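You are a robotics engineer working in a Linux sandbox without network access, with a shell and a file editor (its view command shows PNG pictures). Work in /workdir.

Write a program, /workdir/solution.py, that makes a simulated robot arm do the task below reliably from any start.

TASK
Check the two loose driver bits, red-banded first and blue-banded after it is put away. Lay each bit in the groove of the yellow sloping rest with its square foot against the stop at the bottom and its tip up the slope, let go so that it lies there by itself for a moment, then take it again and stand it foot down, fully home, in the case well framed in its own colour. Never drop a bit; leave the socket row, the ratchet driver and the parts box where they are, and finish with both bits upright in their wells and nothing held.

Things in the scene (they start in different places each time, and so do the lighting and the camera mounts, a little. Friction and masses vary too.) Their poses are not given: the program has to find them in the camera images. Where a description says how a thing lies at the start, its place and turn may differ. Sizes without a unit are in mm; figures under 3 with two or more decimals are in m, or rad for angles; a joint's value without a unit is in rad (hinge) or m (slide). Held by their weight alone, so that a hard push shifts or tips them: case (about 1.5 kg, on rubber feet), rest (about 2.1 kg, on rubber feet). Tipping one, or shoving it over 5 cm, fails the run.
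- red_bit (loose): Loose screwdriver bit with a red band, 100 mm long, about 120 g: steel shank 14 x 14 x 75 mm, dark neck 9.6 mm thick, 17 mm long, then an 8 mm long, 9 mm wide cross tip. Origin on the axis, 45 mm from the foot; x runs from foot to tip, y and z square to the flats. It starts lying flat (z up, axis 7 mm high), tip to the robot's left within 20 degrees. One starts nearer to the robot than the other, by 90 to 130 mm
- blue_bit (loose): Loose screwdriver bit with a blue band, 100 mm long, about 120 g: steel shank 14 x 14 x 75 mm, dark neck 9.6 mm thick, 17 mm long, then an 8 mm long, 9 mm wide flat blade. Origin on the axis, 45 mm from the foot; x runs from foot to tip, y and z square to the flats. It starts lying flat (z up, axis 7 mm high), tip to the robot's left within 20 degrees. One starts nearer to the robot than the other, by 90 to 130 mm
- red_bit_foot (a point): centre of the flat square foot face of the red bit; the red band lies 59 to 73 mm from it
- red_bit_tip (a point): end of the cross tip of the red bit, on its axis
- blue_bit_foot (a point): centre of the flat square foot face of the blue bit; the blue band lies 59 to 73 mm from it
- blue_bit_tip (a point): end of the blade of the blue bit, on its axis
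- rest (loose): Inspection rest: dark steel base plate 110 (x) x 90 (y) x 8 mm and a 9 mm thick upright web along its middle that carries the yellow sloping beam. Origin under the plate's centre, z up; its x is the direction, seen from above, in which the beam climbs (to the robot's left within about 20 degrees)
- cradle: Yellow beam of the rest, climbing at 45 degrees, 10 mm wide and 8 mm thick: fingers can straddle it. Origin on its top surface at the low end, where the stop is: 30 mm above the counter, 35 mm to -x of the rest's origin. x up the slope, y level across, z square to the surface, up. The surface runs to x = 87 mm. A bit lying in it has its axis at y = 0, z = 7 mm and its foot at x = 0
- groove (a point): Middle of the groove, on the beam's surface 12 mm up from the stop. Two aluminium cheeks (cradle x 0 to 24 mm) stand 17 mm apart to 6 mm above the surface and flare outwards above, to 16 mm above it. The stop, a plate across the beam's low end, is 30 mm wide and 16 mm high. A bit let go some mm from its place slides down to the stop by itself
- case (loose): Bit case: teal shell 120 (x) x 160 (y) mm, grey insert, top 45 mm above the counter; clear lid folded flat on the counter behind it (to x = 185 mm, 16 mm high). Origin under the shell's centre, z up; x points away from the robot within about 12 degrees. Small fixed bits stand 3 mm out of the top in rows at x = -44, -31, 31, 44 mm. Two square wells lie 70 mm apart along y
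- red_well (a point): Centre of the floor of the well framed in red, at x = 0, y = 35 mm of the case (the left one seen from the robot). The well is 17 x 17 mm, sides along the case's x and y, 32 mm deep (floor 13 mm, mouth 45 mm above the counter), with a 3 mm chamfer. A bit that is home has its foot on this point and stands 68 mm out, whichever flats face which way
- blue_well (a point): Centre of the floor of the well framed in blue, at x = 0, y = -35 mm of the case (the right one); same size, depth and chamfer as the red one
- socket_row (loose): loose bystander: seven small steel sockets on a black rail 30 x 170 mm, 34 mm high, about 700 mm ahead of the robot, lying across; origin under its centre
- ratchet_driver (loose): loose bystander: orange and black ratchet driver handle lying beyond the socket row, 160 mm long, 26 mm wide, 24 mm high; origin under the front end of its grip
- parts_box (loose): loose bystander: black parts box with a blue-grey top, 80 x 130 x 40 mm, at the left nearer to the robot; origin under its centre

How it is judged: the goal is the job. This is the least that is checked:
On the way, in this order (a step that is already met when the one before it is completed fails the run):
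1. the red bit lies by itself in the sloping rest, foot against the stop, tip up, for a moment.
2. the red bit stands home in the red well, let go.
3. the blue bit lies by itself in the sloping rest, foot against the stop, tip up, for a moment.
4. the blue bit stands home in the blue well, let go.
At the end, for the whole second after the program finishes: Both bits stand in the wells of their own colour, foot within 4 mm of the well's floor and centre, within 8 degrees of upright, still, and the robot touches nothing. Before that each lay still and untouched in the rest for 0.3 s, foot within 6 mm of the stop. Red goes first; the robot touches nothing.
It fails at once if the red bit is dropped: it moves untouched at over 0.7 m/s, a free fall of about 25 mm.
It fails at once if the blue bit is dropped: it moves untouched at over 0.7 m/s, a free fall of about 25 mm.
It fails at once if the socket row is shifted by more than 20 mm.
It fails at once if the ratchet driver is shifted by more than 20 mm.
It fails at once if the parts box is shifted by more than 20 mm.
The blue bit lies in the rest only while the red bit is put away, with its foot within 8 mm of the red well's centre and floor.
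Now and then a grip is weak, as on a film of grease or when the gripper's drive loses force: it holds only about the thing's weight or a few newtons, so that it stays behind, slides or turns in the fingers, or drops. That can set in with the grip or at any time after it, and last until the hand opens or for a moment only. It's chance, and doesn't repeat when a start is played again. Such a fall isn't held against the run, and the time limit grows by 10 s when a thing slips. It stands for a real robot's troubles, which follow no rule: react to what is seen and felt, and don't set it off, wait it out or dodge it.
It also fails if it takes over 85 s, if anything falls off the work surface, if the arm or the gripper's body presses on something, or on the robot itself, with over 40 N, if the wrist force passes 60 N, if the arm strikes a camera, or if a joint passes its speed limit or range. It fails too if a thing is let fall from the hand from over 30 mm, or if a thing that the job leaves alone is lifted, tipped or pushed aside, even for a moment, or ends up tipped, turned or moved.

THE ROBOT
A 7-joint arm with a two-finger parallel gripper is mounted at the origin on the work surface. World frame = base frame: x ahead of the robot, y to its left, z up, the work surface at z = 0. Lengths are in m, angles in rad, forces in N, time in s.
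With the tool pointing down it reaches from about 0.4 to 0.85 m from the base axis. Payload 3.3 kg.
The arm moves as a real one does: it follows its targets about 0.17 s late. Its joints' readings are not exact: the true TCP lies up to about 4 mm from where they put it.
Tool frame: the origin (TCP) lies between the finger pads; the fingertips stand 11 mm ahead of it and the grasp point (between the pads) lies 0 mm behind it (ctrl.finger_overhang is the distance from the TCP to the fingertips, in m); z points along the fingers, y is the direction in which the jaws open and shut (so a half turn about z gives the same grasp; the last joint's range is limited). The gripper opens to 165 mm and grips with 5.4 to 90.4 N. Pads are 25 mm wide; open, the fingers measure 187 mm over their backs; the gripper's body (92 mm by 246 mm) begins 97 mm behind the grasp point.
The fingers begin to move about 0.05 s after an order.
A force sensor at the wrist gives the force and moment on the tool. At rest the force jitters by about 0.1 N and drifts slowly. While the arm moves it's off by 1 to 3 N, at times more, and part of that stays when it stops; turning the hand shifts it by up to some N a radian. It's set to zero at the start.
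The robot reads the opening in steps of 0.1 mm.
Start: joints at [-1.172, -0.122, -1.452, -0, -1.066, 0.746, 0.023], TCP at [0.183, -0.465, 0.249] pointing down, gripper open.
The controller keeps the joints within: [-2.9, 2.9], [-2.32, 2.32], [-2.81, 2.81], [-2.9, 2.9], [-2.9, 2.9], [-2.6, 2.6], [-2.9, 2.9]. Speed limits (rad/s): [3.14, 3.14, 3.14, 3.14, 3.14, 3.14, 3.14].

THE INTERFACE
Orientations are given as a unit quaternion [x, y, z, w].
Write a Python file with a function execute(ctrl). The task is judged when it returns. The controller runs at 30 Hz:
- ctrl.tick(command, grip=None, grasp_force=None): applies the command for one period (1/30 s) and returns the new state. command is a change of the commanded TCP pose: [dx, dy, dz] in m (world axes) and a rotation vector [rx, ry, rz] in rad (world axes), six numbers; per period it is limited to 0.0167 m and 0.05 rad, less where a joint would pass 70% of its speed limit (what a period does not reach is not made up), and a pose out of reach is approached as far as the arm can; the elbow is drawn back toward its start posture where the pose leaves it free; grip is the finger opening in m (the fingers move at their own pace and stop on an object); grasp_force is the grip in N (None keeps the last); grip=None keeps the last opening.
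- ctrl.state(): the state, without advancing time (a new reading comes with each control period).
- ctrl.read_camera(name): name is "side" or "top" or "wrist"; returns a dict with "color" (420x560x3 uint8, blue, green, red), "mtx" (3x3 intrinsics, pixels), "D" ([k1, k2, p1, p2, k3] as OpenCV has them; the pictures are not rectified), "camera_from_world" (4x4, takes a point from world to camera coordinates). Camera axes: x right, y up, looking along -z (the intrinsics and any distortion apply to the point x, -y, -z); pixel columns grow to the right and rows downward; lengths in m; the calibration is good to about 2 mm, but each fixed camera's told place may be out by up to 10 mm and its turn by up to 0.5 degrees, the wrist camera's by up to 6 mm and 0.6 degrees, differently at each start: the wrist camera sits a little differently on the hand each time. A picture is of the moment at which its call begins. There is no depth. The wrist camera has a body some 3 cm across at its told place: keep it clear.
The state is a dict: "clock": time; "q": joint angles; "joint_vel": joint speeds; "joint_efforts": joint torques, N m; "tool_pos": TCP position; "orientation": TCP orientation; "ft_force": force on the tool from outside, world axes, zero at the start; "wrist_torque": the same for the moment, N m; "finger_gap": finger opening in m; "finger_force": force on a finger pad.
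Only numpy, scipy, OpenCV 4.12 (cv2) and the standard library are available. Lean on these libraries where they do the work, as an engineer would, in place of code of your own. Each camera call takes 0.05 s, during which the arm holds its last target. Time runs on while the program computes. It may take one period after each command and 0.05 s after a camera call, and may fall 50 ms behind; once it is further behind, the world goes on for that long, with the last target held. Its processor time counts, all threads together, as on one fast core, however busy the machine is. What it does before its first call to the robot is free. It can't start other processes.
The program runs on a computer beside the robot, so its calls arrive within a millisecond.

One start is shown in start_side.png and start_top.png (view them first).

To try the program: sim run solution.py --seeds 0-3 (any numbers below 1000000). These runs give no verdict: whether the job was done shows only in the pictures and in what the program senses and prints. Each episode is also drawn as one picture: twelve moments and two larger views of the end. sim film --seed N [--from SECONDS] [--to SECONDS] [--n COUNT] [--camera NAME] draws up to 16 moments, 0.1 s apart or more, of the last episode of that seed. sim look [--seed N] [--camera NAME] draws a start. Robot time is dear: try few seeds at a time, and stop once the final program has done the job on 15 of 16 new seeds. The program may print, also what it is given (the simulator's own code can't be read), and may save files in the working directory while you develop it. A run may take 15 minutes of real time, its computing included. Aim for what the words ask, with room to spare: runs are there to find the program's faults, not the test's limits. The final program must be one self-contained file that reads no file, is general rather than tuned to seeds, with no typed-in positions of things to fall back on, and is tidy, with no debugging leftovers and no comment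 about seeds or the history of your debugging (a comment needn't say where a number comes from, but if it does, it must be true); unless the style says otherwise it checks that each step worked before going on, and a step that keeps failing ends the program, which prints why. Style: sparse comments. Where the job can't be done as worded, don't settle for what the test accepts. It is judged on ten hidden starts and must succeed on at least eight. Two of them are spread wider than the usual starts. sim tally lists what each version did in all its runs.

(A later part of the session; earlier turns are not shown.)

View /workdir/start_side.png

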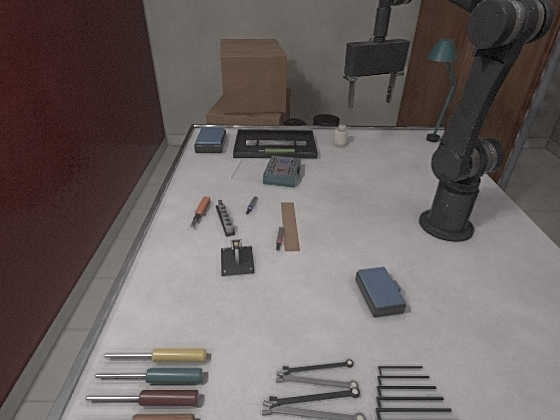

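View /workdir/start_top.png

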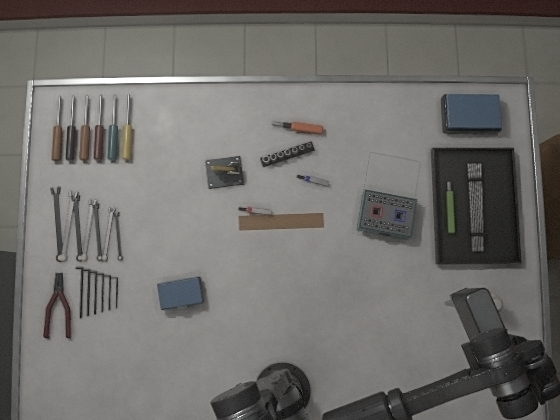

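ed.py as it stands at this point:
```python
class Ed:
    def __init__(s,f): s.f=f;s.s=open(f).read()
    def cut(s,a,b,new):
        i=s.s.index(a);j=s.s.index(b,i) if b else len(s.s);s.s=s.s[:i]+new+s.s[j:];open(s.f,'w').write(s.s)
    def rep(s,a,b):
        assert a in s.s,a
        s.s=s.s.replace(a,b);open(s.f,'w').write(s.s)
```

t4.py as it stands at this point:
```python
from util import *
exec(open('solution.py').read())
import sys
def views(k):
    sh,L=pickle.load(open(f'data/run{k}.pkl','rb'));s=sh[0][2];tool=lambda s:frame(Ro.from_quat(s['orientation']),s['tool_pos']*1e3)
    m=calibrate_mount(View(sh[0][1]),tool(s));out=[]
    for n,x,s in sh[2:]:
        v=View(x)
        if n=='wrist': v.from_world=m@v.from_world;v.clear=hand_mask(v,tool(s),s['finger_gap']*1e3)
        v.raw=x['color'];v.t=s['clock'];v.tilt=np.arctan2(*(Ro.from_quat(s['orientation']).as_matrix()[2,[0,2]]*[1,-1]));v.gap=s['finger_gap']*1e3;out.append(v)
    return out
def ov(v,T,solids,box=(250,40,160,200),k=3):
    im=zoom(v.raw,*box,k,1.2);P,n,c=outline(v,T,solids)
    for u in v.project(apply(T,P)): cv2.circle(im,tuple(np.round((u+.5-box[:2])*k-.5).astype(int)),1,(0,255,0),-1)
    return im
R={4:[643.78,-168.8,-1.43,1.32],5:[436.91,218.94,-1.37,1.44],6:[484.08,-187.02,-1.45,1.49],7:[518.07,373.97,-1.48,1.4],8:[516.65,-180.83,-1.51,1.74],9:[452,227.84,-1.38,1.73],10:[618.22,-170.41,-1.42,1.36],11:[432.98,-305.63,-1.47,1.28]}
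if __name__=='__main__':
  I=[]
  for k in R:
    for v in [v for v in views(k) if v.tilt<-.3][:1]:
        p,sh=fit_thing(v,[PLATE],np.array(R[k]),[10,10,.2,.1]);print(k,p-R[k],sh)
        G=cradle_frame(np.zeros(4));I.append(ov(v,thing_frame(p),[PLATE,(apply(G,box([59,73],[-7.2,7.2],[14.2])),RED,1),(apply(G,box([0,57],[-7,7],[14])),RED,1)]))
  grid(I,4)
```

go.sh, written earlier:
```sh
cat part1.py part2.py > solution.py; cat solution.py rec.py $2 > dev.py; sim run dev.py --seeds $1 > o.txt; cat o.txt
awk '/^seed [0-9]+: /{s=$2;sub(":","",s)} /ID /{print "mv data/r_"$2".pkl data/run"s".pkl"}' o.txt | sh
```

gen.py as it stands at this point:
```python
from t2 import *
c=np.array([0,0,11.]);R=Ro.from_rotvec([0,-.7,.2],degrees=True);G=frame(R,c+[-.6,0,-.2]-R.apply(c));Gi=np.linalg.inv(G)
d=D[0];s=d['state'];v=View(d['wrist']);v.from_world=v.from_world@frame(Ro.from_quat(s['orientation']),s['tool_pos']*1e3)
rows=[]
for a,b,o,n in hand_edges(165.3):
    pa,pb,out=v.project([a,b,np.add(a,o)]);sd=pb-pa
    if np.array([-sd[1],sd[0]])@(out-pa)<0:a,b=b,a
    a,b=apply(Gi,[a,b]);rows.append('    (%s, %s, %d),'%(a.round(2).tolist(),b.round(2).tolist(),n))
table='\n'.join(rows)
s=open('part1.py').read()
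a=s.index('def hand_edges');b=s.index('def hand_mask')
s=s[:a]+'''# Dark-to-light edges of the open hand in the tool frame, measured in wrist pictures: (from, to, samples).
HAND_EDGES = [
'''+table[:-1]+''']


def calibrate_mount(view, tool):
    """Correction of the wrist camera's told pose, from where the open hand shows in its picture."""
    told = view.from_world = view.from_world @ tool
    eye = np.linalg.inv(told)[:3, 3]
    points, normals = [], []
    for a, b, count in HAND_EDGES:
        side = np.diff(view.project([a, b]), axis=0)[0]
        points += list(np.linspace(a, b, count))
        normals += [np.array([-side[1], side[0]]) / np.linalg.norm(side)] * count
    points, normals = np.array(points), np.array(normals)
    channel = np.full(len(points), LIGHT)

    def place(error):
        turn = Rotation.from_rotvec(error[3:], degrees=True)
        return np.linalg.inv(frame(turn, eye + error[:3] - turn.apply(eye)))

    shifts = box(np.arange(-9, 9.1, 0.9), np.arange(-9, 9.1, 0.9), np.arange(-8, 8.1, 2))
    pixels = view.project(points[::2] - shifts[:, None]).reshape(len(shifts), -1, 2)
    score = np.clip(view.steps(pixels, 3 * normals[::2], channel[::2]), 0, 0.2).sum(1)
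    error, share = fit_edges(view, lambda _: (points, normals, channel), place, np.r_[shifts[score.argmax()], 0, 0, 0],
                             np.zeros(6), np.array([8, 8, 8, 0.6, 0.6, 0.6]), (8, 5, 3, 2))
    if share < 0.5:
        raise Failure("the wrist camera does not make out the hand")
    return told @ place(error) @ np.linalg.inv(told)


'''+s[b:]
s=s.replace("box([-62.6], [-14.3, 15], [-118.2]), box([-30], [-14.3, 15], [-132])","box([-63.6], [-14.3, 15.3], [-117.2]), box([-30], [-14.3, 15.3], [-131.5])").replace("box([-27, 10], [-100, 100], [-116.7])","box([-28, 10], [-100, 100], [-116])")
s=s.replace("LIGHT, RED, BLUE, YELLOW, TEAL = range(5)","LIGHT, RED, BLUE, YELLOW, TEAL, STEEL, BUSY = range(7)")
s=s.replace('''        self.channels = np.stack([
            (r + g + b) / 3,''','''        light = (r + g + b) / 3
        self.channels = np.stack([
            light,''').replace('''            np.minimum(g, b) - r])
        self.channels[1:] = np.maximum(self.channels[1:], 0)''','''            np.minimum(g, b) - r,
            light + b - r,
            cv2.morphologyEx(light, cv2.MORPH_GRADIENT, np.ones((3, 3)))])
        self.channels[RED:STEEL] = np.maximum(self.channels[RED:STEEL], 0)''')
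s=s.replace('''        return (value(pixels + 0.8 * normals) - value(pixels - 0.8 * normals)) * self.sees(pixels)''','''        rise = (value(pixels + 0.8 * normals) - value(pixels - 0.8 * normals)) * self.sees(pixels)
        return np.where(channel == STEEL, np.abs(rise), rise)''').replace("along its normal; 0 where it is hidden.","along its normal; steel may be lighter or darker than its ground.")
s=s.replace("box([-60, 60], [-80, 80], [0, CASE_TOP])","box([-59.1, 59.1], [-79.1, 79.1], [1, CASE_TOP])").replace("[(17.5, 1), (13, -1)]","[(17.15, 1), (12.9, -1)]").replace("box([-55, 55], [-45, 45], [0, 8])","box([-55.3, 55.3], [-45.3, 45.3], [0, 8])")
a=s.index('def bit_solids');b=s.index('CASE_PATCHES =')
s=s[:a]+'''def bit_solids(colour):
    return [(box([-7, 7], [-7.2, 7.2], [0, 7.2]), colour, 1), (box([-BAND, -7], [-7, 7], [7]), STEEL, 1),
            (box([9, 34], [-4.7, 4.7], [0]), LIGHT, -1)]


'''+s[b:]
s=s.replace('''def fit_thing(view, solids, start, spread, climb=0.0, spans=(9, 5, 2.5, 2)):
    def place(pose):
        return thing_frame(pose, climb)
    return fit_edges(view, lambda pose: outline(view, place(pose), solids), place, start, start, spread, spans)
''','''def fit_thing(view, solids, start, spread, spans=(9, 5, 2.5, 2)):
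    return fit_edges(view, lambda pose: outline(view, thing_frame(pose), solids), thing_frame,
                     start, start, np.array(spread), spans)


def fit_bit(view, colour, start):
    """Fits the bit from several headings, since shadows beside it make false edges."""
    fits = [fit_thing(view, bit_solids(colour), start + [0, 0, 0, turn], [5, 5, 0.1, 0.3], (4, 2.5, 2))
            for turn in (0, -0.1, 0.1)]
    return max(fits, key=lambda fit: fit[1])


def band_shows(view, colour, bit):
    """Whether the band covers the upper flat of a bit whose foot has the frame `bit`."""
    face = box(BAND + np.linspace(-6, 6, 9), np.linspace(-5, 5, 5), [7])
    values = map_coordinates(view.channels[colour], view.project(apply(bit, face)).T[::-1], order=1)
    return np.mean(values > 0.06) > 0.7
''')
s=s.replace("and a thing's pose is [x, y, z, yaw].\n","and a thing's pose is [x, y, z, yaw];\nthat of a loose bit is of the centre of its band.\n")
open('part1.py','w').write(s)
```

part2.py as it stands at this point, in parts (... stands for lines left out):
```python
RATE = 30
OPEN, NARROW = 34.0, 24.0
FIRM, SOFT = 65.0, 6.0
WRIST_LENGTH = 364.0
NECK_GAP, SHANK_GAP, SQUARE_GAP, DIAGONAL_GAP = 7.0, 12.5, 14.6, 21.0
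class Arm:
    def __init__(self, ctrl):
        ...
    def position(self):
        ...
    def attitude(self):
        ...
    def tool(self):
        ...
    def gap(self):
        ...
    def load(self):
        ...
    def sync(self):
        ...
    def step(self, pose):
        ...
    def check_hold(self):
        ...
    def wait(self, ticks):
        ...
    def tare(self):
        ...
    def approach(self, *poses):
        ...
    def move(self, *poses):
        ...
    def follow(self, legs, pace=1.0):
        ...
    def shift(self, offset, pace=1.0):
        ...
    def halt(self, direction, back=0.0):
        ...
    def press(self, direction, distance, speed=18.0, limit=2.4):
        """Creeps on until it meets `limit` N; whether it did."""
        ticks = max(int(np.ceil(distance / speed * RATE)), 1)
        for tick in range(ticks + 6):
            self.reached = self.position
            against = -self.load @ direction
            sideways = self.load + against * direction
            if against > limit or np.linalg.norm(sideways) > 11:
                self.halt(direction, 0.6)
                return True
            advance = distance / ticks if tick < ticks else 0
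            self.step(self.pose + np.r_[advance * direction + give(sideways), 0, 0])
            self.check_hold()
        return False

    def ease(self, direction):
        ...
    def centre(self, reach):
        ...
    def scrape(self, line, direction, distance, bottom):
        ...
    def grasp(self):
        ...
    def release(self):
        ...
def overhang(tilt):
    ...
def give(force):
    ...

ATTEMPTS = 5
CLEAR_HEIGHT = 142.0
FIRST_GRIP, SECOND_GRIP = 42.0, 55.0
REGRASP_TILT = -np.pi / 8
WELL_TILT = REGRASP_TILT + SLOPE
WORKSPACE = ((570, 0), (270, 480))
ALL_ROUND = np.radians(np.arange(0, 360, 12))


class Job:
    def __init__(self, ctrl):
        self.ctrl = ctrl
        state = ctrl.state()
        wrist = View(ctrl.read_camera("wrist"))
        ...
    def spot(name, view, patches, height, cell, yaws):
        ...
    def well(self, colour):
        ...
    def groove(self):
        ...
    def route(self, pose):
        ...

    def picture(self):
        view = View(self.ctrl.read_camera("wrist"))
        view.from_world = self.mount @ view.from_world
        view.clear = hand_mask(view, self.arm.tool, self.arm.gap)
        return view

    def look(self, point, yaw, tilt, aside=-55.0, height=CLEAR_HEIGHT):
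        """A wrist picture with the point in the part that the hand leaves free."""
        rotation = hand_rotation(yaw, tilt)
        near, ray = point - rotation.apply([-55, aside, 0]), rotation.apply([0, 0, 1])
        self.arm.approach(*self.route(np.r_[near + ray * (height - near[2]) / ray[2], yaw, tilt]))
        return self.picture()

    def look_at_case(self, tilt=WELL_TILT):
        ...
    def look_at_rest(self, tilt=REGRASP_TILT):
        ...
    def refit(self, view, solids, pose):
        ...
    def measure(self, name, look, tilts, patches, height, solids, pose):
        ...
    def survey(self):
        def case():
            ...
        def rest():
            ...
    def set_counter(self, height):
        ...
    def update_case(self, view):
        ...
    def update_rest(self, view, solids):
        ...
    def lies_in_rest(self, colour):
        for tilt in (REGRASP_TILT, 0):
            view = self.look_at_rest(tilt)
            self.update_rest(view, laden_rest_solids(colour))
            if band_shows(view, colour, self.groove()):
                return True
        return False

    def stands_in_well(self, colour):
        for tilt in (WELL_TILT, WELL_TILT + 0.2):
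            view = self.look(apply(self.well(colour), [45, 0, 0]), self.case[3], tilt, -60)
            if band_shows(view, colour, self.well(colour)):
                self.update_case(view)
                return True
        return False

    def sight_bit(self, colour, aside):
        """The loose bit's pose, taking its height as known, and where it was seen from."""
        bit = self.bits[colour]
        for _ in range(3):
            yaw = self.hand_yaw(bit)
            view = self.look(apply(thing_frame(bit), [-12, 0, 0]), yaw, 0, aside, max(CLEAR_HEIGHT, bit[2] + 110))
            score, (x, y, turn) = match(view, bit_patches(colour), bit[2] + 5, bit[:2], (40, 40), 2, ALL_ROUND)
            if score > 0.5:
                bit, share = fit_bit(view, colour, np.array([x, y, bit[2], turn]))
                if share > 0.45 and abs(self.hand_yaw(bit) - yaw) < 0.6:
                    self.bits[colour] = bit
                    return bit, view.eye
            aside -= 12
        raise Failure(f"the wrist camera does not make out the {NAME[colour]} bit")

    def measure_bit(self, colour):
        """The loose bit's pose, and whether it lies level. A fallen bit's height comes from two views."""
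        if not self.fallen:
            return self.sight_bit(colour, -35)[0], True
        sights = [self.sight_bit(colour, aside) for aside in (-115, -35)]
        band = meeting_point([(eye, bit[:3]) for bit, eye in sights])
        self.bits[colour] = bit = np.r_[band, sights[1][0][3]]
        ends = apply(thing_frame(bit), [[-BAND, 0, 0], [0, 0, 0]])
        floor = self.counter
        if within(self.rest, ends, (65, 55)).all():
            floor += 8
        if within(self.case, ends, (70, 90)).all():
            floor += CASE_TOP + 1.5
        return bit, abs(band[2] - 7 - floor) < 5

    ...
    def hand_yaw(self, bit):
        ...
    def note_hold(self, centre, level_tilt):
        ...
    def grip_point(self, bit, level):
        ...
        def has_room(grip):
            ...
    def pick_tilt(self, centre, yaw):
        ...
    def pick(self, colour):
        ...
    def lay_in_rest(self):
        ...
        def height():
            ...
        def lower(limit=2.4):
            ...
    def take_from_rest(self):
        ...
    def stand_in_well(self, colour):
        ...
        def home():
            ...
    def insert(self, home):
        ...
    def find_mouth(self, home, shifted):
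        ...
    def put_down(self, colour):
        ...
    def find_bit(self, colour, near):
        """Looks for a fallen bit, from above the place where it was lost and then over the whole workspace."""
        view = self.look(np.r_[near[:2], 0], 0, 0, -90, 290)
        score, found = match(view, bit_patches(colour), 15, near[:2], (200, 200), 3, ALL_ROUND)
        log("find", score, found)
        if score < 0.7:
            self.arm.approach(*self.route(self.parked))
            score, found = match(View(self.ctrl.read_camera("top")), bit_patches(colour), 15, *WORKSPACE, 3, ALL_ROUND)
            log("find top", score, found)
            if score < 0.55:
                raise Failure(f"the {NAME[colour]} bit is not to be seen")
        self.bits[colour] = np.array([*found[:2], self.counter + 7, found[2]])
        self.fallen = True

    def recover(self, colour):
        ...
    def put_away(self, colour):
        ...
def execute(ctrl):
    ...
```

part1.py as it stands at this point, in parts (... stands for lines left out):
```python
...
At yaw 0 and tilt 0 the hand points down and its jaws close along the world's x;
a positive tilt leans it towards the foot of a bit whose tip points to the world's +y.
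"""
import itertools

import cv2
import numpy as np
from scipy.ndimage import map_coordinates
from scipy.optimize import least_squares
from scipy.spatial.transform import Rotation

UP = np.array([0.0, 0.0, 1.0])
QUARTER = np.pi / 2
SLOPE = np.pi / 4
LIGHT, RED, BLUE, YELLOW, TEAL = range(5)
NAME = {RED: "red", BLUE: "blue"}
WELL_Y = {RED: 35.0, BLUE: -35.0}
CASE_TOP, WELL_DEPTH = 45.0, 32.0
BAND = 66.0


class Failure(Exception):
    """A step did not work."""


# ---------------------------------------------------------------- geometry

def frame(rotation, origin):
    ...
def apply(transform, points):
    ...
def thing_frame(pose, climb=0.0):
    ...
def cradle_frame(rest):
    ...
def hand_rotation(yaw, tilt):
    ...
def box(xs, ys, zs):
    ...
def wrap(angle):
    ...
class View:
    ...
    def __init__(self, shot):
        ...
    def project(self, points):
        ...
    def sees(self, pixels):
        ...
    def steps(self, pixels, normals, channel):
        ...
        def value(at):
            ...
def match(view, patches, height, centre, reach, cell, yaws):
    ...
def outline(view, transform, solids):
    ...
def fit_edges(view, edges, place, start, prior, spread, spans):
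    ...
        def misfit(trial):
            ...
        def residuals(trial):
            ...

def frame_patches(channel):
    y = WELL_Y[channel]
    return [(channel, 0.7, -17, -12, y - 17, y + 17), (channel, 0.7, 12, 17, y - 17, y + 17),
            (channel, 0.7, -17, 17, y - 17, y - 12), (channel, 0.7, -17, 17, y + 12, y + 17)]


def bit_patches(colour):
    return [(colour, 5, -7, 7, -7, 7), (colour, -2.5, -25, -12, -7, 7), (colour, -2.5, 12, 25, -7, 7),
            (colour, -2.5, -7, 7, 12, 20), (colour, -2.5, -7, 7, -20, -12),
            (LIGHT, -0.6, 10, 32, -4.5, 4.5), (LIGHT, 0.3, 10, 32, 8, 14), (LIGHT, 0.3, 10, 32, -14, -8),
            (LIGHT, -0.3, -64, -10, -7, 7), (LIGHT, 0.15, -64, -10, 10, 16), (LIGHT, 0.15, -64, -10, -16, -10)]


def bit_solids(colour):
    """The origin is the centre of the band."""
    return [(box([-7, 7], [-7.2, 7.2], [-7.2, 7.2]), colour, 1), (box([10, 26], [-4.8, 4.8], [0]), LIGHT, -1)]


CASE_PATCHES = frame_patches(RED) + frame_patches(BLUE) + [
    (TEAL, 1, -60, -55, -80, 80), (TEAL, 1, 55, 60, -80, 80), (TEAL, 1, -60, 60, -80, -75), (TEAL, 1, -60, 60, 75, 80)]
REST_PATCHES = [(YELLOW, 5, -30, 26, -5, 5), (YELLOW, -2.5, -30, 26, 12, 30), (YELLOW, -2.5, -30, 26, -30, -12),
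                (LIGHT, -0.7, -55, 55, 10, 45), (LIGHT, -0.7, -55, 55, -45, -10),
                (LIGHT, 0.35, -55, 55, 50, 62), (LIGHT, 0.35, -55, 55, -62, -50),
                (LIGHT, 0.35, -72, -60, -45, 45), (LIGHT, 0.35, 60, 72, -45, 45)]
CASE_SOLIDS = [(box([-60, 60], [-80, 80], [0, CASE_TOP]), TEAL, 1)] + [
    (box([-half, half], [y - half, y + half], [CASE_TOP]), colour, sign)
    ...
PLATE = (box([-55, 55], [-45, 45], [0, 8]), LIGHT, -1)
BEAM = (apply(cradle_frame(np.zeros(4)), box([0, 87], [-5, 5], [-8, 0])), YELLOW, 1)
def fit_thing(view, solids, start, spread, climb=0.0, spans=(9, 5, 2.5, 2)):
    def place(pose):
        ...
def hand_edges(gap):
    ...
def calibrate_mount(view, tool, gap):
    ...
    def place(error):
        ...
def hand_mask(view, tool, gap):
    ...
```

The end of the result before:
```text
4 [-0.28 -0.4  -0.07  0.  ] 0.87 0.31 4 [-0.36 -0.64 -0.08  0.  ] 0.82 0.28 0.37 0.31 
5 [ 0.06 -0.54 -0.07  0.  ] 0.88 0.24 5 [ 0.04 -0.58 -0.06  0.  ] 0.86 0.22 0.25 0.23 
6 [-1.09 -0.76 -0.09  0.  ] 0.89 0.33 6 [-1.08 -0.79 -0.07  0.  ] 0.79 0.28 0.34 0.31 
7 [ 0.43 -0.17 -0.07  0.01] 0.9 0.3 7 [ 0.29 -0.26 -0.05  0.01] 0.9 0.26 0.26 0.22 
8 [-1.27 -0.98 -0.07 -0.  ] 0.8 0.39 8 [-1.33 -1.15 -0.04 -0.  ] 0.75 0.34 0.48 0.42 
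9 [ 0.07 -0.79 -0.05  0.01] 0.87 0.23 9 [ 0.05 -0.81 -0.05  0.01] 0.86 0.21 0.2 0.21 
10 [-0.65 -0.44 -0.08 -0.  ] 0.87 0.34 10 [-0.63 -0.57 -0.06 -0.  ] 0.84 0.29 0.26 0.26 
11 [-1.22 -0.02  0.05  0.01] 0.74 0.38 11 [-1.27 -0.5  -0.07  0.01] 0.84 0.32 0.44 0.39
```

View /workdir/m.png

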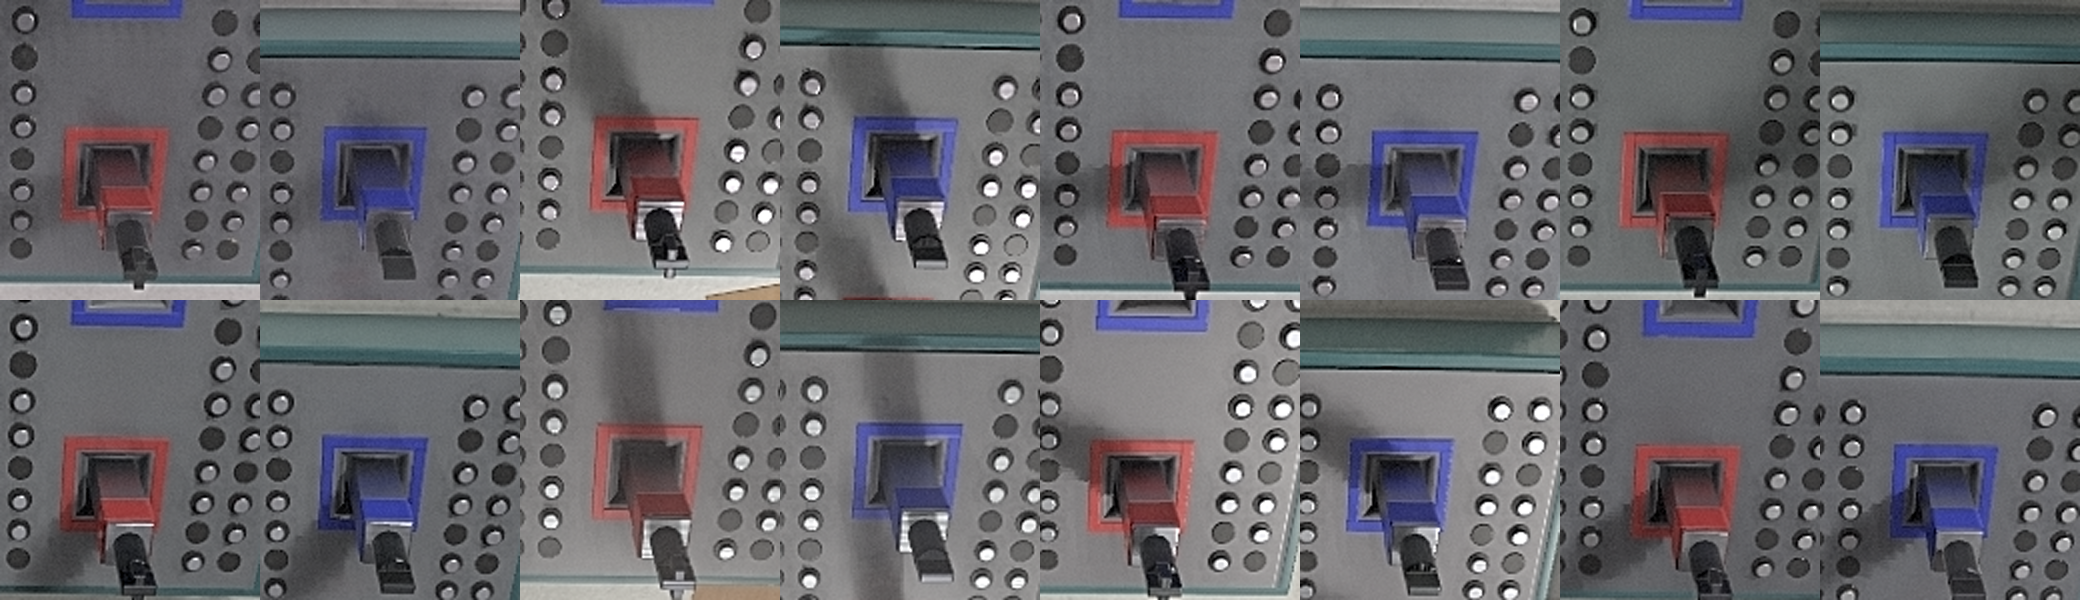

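```bash
cd /workdir; python3 - <<'E'
from ed import *
Ed('part1.py').rep("values > 0.06","values > 0.11")
e=Ed('part2.py')
e.rep("def look(self, point, yaw, tilt, aside=-55.0, height=CLEAR_HEIGHT):","def look(self, point, yaw, tilt, aside=-55.0, height=CLEAR_HEIGHT, ahead=-55.0):")
e.rep("rotation.apply([-55, aside, 0])","rotation.apply([ahead, aside, 0])")
e.rep('''        for tilt in (WELL_TILT, WELL_TILT + 0.2):
            view = self.look(apply(self.well(colour), [45, 0, 0]), self.case[3], tilt, -60)
''','''        """Looks obliquely, so that the band does not line up with the well's frame."""
        for tilt in (WELL_TILT + 0.1, WELL_TILT + 0.3):
            view = self.look(apply(self.well(colour), [BAND, 0, 0]), self.case[3], tilt, ahead=0)
''')
e.rep('''                self.update_case(view)
                return True''','''                return True''')
E
cat > t_rec.py <<'E'

def _lay(self,_f=Job.lay_in_rest,n=[0]):
    arm=self.arm;n[0]+=1
    if self.case[1]<0: plan=[('case',apply(thing_frame(self.case),[18,0,45]),self.case[3]+2.9),('plate',apply(thing_frame(self.rest),[0,33,8]),self.rest[3]-QUARTER+.1)]
    else: plan=[('yaw',np.array([450,-60,0]),-1.3),('yaw2',np.array([470,0,0]),4.0),('lean',apply(thing_frame(self.case),[-78,0,0]),self.case[3]-QUARTER+.1)]
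    if n[0]>len(plan): _f(self);raise SystemError
    name,p,yaw=plan[n[0]-1];log('PLACE',name,p,yaw)
    if name=='lean':
        p=apply(thing_frame(self.case),[0,-80-29,0]);yaw=self.case[3];t=.66
        arm.move(*arm.pose[None]+[0,0,110,0,0],np.r_[p[:2],142,yaw,t],np.r_[p[:2],55,yaw,t]);arm.press(-UP,30);arm.squeeze=SOFT;arm.wait(4);arm.press(-UP,10,12,8)
    else:
        arm.move(np.r_[arm.pose[:2],142,arm.pose[3:]],np.r_[p[:2],142,yaw,0],np.r_[p+25*UP,yaw,0]);arm.press(-UP,20)
    arm.holding=False;arm.opening=22;arm.wait(8);arm.shift(80*UP);arm.opening=OPEN
    raise Failure('test')
Job.lay_in_rest=_lay
E
sh go.sh 12,15 t_rec.py | grep -v '^      '
cat > t_far.py <<'E'

def _sv(self):
    arm=self.arm;arm.approach(np.array([500,-200,200,0,0]))
    for p in [(755,-370,142,.3,.39),(690,-440,132,.3,.39),(735,-400,142,.3,.7),(690,-320,152,.45,.78),(690,-320,152,.45,.53),(740,400,142,-.4,-.39),(330,0,142,0,.39),(330,-60,100,0,-.78)]:
        ok=arm.approach(np.array(p,float));log(p,ok,arm.position-p[:3],arm.state['q'])
    raise SystemError
Job.survey=_sv
E
sh go.sh 13 t_far.py | grep -v '^      '
```

```text
seed 12: ran (68.55 s, 2.23 s of it while the program computed)
  peaks (forces smoothed over 0.04 s; joint_speed as a share of its limit): {'wrist_N': 9.38, 'joint_speed': 0.65}
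  printed:
    6.8 measure_bit (array([ 520.92, -152.97,    6.99,    1.46]), True)
    9.2 set_counter -1.52 [ 610.28 -294.15   -1.32   -0.16] [476.15 174.13  -1.52   1.37]
    10.5 PLACE case [ 628.05 -296.99   43.68] 2.74
    red bit, try 1: test
    21.4 stands_in_well False [ 610.28 -294.15   -1.32   -0.16]
    22.7 find 1.09 [ 611.97 -317.8     3.98]
    red bit, try 2: the wrist camera does not make out the red bit
    35.6 find 1.07 [ 624.23 -321.27    1.68]
    red bit, try 3: the wrist camera does not make out the red bit
    45.7 find 0.95 [ 599.28 -319.46    0.63]
    red bit, try 4: the wrist camera does not make out the red bit
    57.5 find 0.98 [ 599.48 -320.88    0.63]
    red bit, try 5: the wrist camera does not make out the red bit
    Stopped: the red bit could not be put away in 5 tries
    ID 4094911173
seed 15: ran (90.8 s, 1.68 s of it while the program computed)
  peaks (forces smoothed over 0.04 s; joint_speed as a share of its limit): {'wrist_N': 11.91, 'joint_speed': 0.5}
  printed:
    6.7 measure_bit (array([ 516.49, -109.48,    6.99,    1.09]), True)
    9.2 set_counter -1.5 [495.12 241.36  -1.29  -0.07] [ 628.01 -235.03   -1.49    1.29]
    10.5 PLACE yaw [450 -60   0] -1.3
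    red bit, try 1: test
    16.4 find 1.11 [476.22 -51.15   2.93]
    22.6 measure_bit (array([476.26, -53.15,  10.23,   0.28]), np.True_)
    27.5 PLACE yaw2 [470   0   0] 4.0
    red bit, try 2: test
    41.9 find 1.09 [487.13 -12.19   5.45]
    47.8 measure_bit (array([487.09, -13.54,   6.54,   5.51]), np.True_)
    52.5 PLACE lean [417.3  246.68  -1.29] -1.54
    red bit, try 3: test
    62.5 find 1.1 [484.19 153.33   1.68]
    64.6 measure_bit (array([487.88, 149.35,  42.78,   1.51]), np.False_)
    red bit, try 4: the bit has to be laid down and taken afresh
    74.1 put down [-0.09 -0.54  0.4 ]
    75.8 measure_bit (array([569.78,  71.73,   5.5 ,   1.55]), True)
    81.5 across -1.02 [ 1.74  2.38  0.08 -0.  ]
    83.1 beam [ 8.72 -1.01  3.18] [-2.32 -4.02  4.71]
    85.3 beam [ 8.33 -0.57  3.13] [-3.9  -8.09 11.84]
    86.2 beam [ 8.46 -1.08  3.1 ] [-2.72 -5.3   8.71]
    88.5 stop [ 1.32 -0.53  4.76] True [1.58 1.74 4.73]
    88.9 again 2.68
    Traceback (most recent call last):
    SystemError
    
    ID 3184131767
seed 12 drawn, picture: /workdir/pics/film_72_12.png
seed 15 drawn, picture: /workdir/pics/film_72_15.png
2 run
seed 13: ran (18.82 s, 0.06 s of it while the program computed)
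  peaks (forces smoothed over 0.04 s; joint_speed as a share of its limit): {'wrist_N': 3.01, 'joint_speed': 0.69}
  printed:
    4.2 (755, -370, 142, 0.3, 0.39) True [-3.29  4.72  1.34] [-0.56  1.21 -0.11  0.29 -0.24  1.86  0.83]
    5.6 (690, -440, 132, 0.3, 0.39) False [-3.74  3.96  3.12] [-0.66  1.1  -0.27  0.25 -0.37  1.71  0.7 ]
    6.9 (735, -400, 142, 0.3, 0.7) False [-41.06  18.66 -11.63] [-0.66  1.37  0.02  0.47 -0.01  2.23  0.84]
    8.2 (690, -320, 152, 0.45, 0.78) False [-12.27   8.75  -3.08] [-0.6   1.39  0.02  0.55 -0.02  2.37  0.82]
    9.5 (690, -320, 152, 0.45, 0.53) False [-1.08 -0.98 -2.03] [-0.59  1.19 -0.09  0.37 -0.65  1.66  0.72]
    12.7 (740, 400, 142, -0.4, -0.39) False [ -3.25 -11.47   0.91] [ 0.59  1.31 -0.01 -0.24  0.    2.12  2.45]
    15.4 (330, 0, 142, 0, 0.39) True [ 0.05  0.07 -0.23] [-0.47 -0.58 -2.08  0.36 -0.88  0.93  1.16]
    17.5 (330, -60, 100, 0, -0.78) True [ 0.09 -0.19 -0.17] [ 0.73 -0.31 -2.16 -0.58 -1.05  0.78  2.3 ]
    Traceback (most recent call last):
    SystemError
    
    ID 2069043472
seed 13 drawn, picture: /workdir/pics/film_73_13.png
1 run
```

```bash
cd /workdir; python3 -c "
from t4 import *
V=views(12);print([round(v.t,1) for v in V]);grid([v.raw for v in V[3:9]],3)"
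```

View /workdir/m.png

```text
[3.0, 5.2, 6.6, 20.5, 21.4, 22.6, 25.6, 28.8, 31.8, 35.5, 36.9, 40.0, 43.3, 45.7, 47.6, 51.8, 55.1, 57.5, 59.4, 63.6, 67.0]
```

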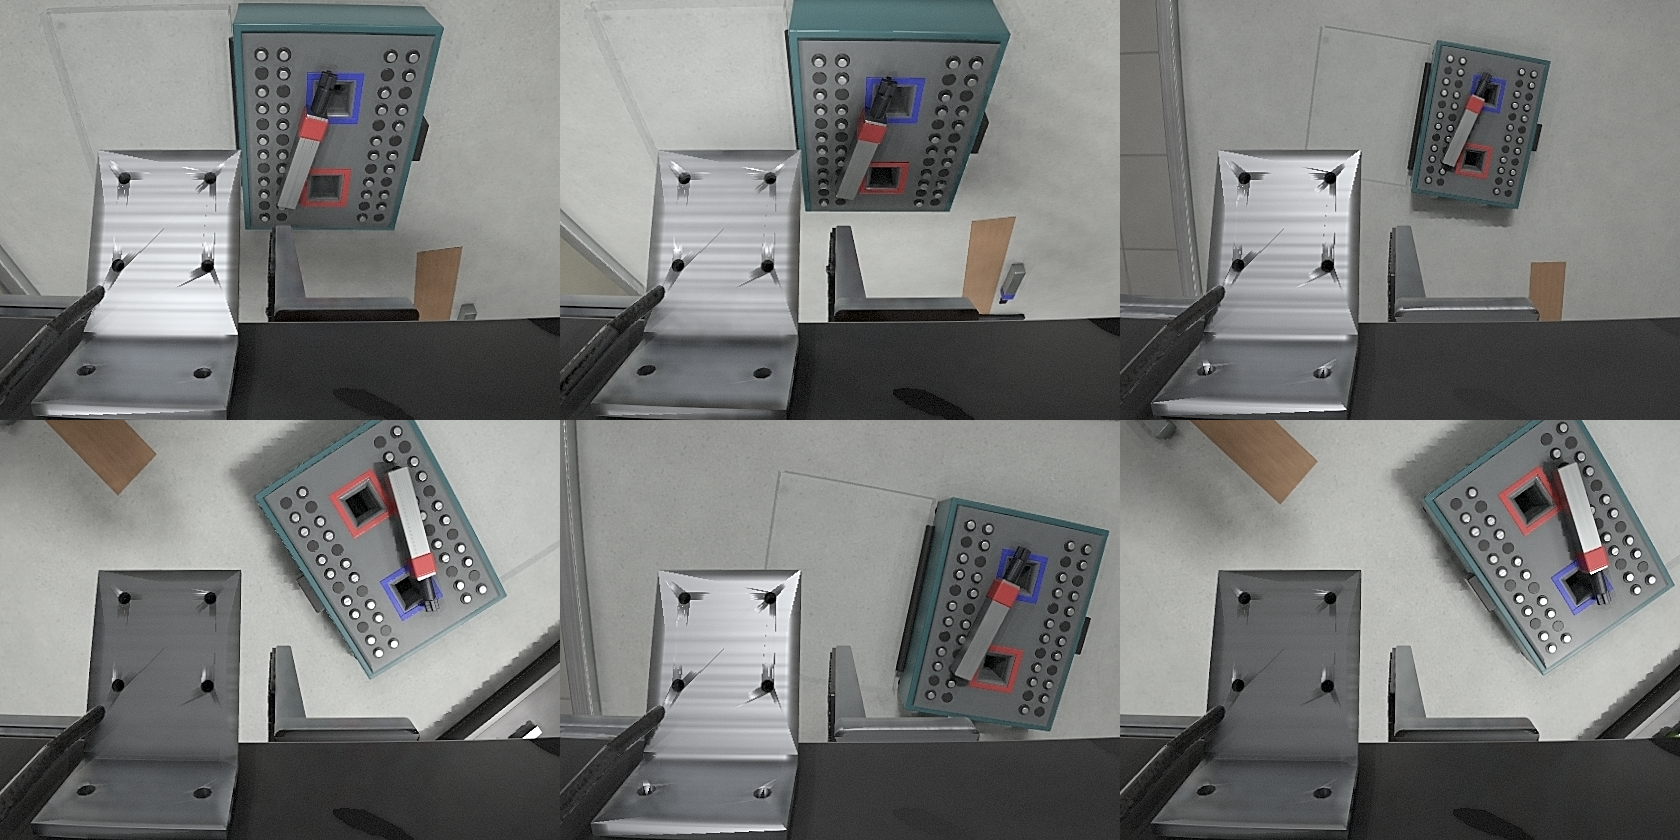

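```bash
cd /workdir; python3 - <<'E'
from ed import *
e=Ed('part1.py')
e.cut("def bit_patches","CASE_PATCHES =",'''def band_patches(colour):
    return [(colour, 5, -7, 7, -7, 7), (colour, -2.5, -25, -12, -7, 7), (colour, -2.5, 12, 25, -7, 7),
            (colour, -2.5, -7, 7, 12, 20), (colour, -2.5, -7, 7, -20, -12)]


def bit_patches(colour):
    """A bit on the light counter."""
    return band_patches(colour) + [
        (LIGHT, -0.6, 10, 32, -4.5, 4.5), (LIGHT, 0.3, 10, 32, 8, 14), (LIGHT, 0.3, 10, 32, -14, -8),
        (LIGHT, -0.3, -64, -10, -7, 7), (LIGHT, 0.15, -64, -10, 10, 16), (LIGHT, 0.15, -64, -10, -16, -10)]


def bit_solids(colour):
    return [(box([-7, 7], [-7.2, 7.2], [-6, 7.2]), colour, 1), (box([-BAND, -7], [-7, 7], [7]), STEEL, 1),
            (box([9, 34], [-4.7, 4.7], [0]), LIGHT, -1)]


''')
e.cut("def fit_bit","def band_shows",'''def fit_band(view, colour, near):
    """Centre of the band, taking its height as known, or None."""
    score, (x, y, yaw) = match(view, band_patches(colour), near[2] + 5, near[:2], (42, 42), 1.5, ALL_ROUND[:8])
    if score < 0.55:
        return None
    return fit_thing(view, bit_solids(colour)[:1], np.array([x, y, near[2], yaw]), [5, 5, 0.1, 0.3], (4, 3, 2.5))[0][:3]


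def fit_bit(view, colour, band):
    """Fits a bit to the headings from its band that show two long edges behind and a dark neck ahead."""
    yaws = np.radians(np.arange(0, 360, 1.5))

    def pixels(points):
        return np.array([view.project(apply(thing_frame([*band, yaw]), points)) for yaw in yaws])

    sides = pixels(box(np.linspace(-60, -11, 12), [-7, 7], [7])).reshape(len(yaws), -1, 2, 2)
    across = sides[:, :, 1:] - sides[:, :, :1]
    rise = view.steps(sides, 1.6 * across / np.linalg.norm(across, axis=-1, keepdims=True), np.array(STEEL))
    neck = map_coordinates(view.channels[LIGHT], pixels(box(np.linspace(12, 31, 6), [-3, 0, 3], [3])).T[::-1], order=1)
    score = np.minimum(np.percentile(rise, 30, axis=1), 0.15).sum(1) - 0.5 * np.clip(np.median(neck, axis=0), 0.4, 1)
    peaks = np.flatnonzero(score == maximum_filter1d(score, 7, mode="wrap"))
    fits = [fit_thing(view, bit_solids(colour), np.r_[band, yaws[peak]], [5, 5, 0.1, 0.3], (4, 2.5, 2))
            for peak in peaks[np.argsort(-score[peaks])[:3]]]
    return max(fits, key=lambda fit: fit[1])


''')
e.rep("import map_coordinates","import map_coordinates, maximum_filter1d")
e.rep("BAND = 66.0\n","BAND = 66.0\nALL_ROUND = np.radians(np.arange(0, 360, 12))\n")
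e=Ed('part2.py')
e.rep("ALL_ROUND = np.radians(np.arange(0, 360, 12))\n","")
e.cut("    def sight_bit","        ends = apply(thing_frame(bit)",'''    def sight_band(self, colour, yaw, asides):
        for aside in asides:
            near = self.bits[colour][:3]
            view = self.look(near, yaw, 0, aside, CLEAR_HEIGHT + 20 * self.fallen, -45)
            band = fit_band(view, colour, near)
            if band is not None:
                return view, band
        raise Failure(f"the wrist camera does not make out the {NAME[colour]} band")

    def measure_bit(self, colour):
        """The loose bit's pose, and whether it lies level. A fallen bit's height comes from two views."""
        if self.fallen:
            sights = [self.sight_band(colour, 0, asides) for asides in ((-135, -115), (-65, -45))]
            view, band = sights[1][0], meeting_point([(view.eye, band) for view, band in sights])
        else:
            view, band = self.sight_band(colour, self.hand_yaw(self.bits[colour]), (-38, -65))
        bit, share = fit_bit(view, colour, band)
        log("bit", bit, share)
        if share < 0.4:
            raise Failure(f"the wrist camera does not make out the {NAME[colour]} bit")
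        self.bits[colour] = bit
        if not self.fallen:
            return bit, True
''')
e.rep('''score, found = match(view, bit_patches(colour), 15, near[:2], (200, 200), 3, ALL_ROUND)''','''score, found = match(view, band_patches(colour), 15, near[:2], (200, 200), 2.5, ALL_ROUND[:8])''')
e.rep("if score < 0.7:","if score < 0.65:")
E
cat part1.py part2.py > solution.py
cat > t6.py <<'E'
from t4 import *
import time
I=[]
def one(v,c,band):
    t=time.time();p,sh=fit_bit(v,c,band);print(band,p,round(sh,2),round(time.time()-t,2));u=v.project(apply(thing_frame(p),[-16,0,0]))[0].astype(int)
    I.append(ov(v,thing_frame(p),bit_solids(c),np.array([np.clip(u[0]-70,0,420),np.clip(u[1]-85,0,200),140,170]),2))
V=views(12)
for i in (5,9,13): print('find',match(V[i],band_patches(RED),15,(620,-300),(200,200),2.5,ALL_ROUND[:8]),match(V[i],band_patches(BLUE),15,(620,-300),(100,100),2.5,ALL_ROUND[:8]))
B=[fit_band(V[i],RED,np.array([612,-320,7.])) for i in (6,7,8,10,11,12)];W=[V[i] for i in (6,7,8,10,11,12)]
for i in range(6):
    b=meeting_point([(W[j].eye,B[j]) for j in (i,(i+1)%6)]);one(W[i],RED,b)
for k in (0,1,2,3,4,5,6,7,8,9,10,11,15):
    V=views(k)
    for v in V[2:]:
        if abs(v.tilt)<.05 and v.eye[2]<360:
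            for c in (RED,BLUE):
                b=fit_band(v,c,np.r_[v.eye[:2],7])
                if b is not None: print(k,end=' ');one(v,c,b)
grid(I,7)
E
python3 t6.py
```

View /workdir/m.png

```text
find (0.965847909450531, array([ 612.5 , -317.5 ,    1.26])) (0.6923278570175171, array([ 582.5 , -342.5 ,    0.84]))
find (0.963925302028656, array([ 625.  , -322.5 ,    1.26])) (0.6711775064468384, array([ 597.5 , -317.5 ,    0.63]))
find (0.8585400581359863, array([ 600.  , -320.  ,    1.05])) (0.7038273811340332, array([ 577.5 , -315.  ,    0.63]))
[ 618.79 -318.09   55.93] [ 617.14 -317.43   55.91    4.31] 0.66 0.28
[ 618.35 -318.02   55.  ] [ 620.68 -318.54   54.99    4.32] 0.87 0.27
[ 618.61 -317.93   54.6 ] [ 616.65 -317.65   54.59    4.31] 0.68 0.28
[ 618.9  -317.98   55.24] [ 620.32 -318.39   55.23    4.31] 0.88 0.28
[ 618.7  -318.27   55.31] [ 616.74 -317.54   55.29    4.31] 0.7 0.28
[ 618.83 -318.27   55.54] [ 621.11 -318.64   55.53    4.32] 0.84 0.28
0 [439.29 145.57   7.  ] [439.29 145.94   6.99   2.37] 0.85 0.24
0 [567.06   9.67   7.  ] [567.1    9.8    6.99   1.66] 0.76 0.23
1 [ 666.85 -113.86    7.  ] [ 666.83 -113.83    6.99    1.31] 0.79 0.23
1 [529.44  71.85   7.  ] [529.6   72.13   6.99   1.15] 0.93 0.24
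2 [537.08  15.67   7.  ] [537.48  15.74   7.     1.61] 0.88 0.25
2 [ 408.62 -125.99    7.  ] [ 408.88 -125.98    6.99    1.58] 0.99 0.26
3 [482.26  84.68   7.  ] [482.29  84.78   6.99   1.62] 0.97 0.26
4 [664.87  76.43   7.  ] [664.76  76.32   6.99   1.64] 0.92 0.27
4 [541.13  43.71   7.  ] [540.89  43.63   7.     1.67] 0.87 0.27
5 [536.75  -5.74   7.  ] [536.86  -5.82   6.99   1.15] 0.88 0.26
5 [611.85  56.33   7.  ] [611.83  56.57   6.99   1.7 ] 0.96 0.27
6 [518.63 153.93   7.  ] [518.74 153.96   6.99   1.3 ] 0.96 0.27
6 [450.78  55.87   7.  ] [450.93  56.1    6.99   1.55] 0.94 0.27
7 [ 418.52 -120.63    7.  ] [ 418.76 -120.87    7.      1.39] 0.97 0.26
7 [608.13 -77.12   7.  ] [608.51 -77.02   7.     1.8 ] 0.91 0.23
8 [434.02  42.49   7.  ] [434.13  42.65   6.99   1.76] 0.89 0.27
8 [675.21 -34.59   7.  ] [675.26 -34.84   6.99   1.15] 0.74 0.27
9 [461.84 -10.46   7.  ] [462.16 -10.4    6.99   1.42] 0.81 0.26
9 [552.17  81.89   7.  ] [552.37  81.99   6.99   1.41] 0.8 0.27
10 [476.49   0.34   7.  ] [476.49   0.32   6.99   1.41] 0.85 0.27
10 [446.94  77.03   7.  ] [447.07  77.55   6.99   1.25] 0.85 0.27
11 [467.79  19.46   7.  ] [467.72  19.47   7.     1.52] 0.85 0.27
11 [544.63  52.33   7.  ] [544.52  52.51   6.99   1.65] 0.88 0.28
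15 [ 516.54 -109.42    7.  ] [ 516.51 -109.4     6.99    1.09] 0.9 0.27
15 [476.61 -53.23   7.  ] [476.21 -53.18   7.     0.28] 0.88 0.27
15 [423.21 -58.92   7.  ] [422.98 -58.76   6.99   1.45] 0.97 0.27
15 [487.23 -13.56   7.  ] [487.14 -13.61   6.99   5.51] 0.89 0.27
15 [486.49 151.73   7.  ] [487.58 152.22   7.     1.51] 0.74 0.26
15 [570.34  71.61   7.  ] [570.28  71.78   6.99   1.58] 0.79 0.26
```

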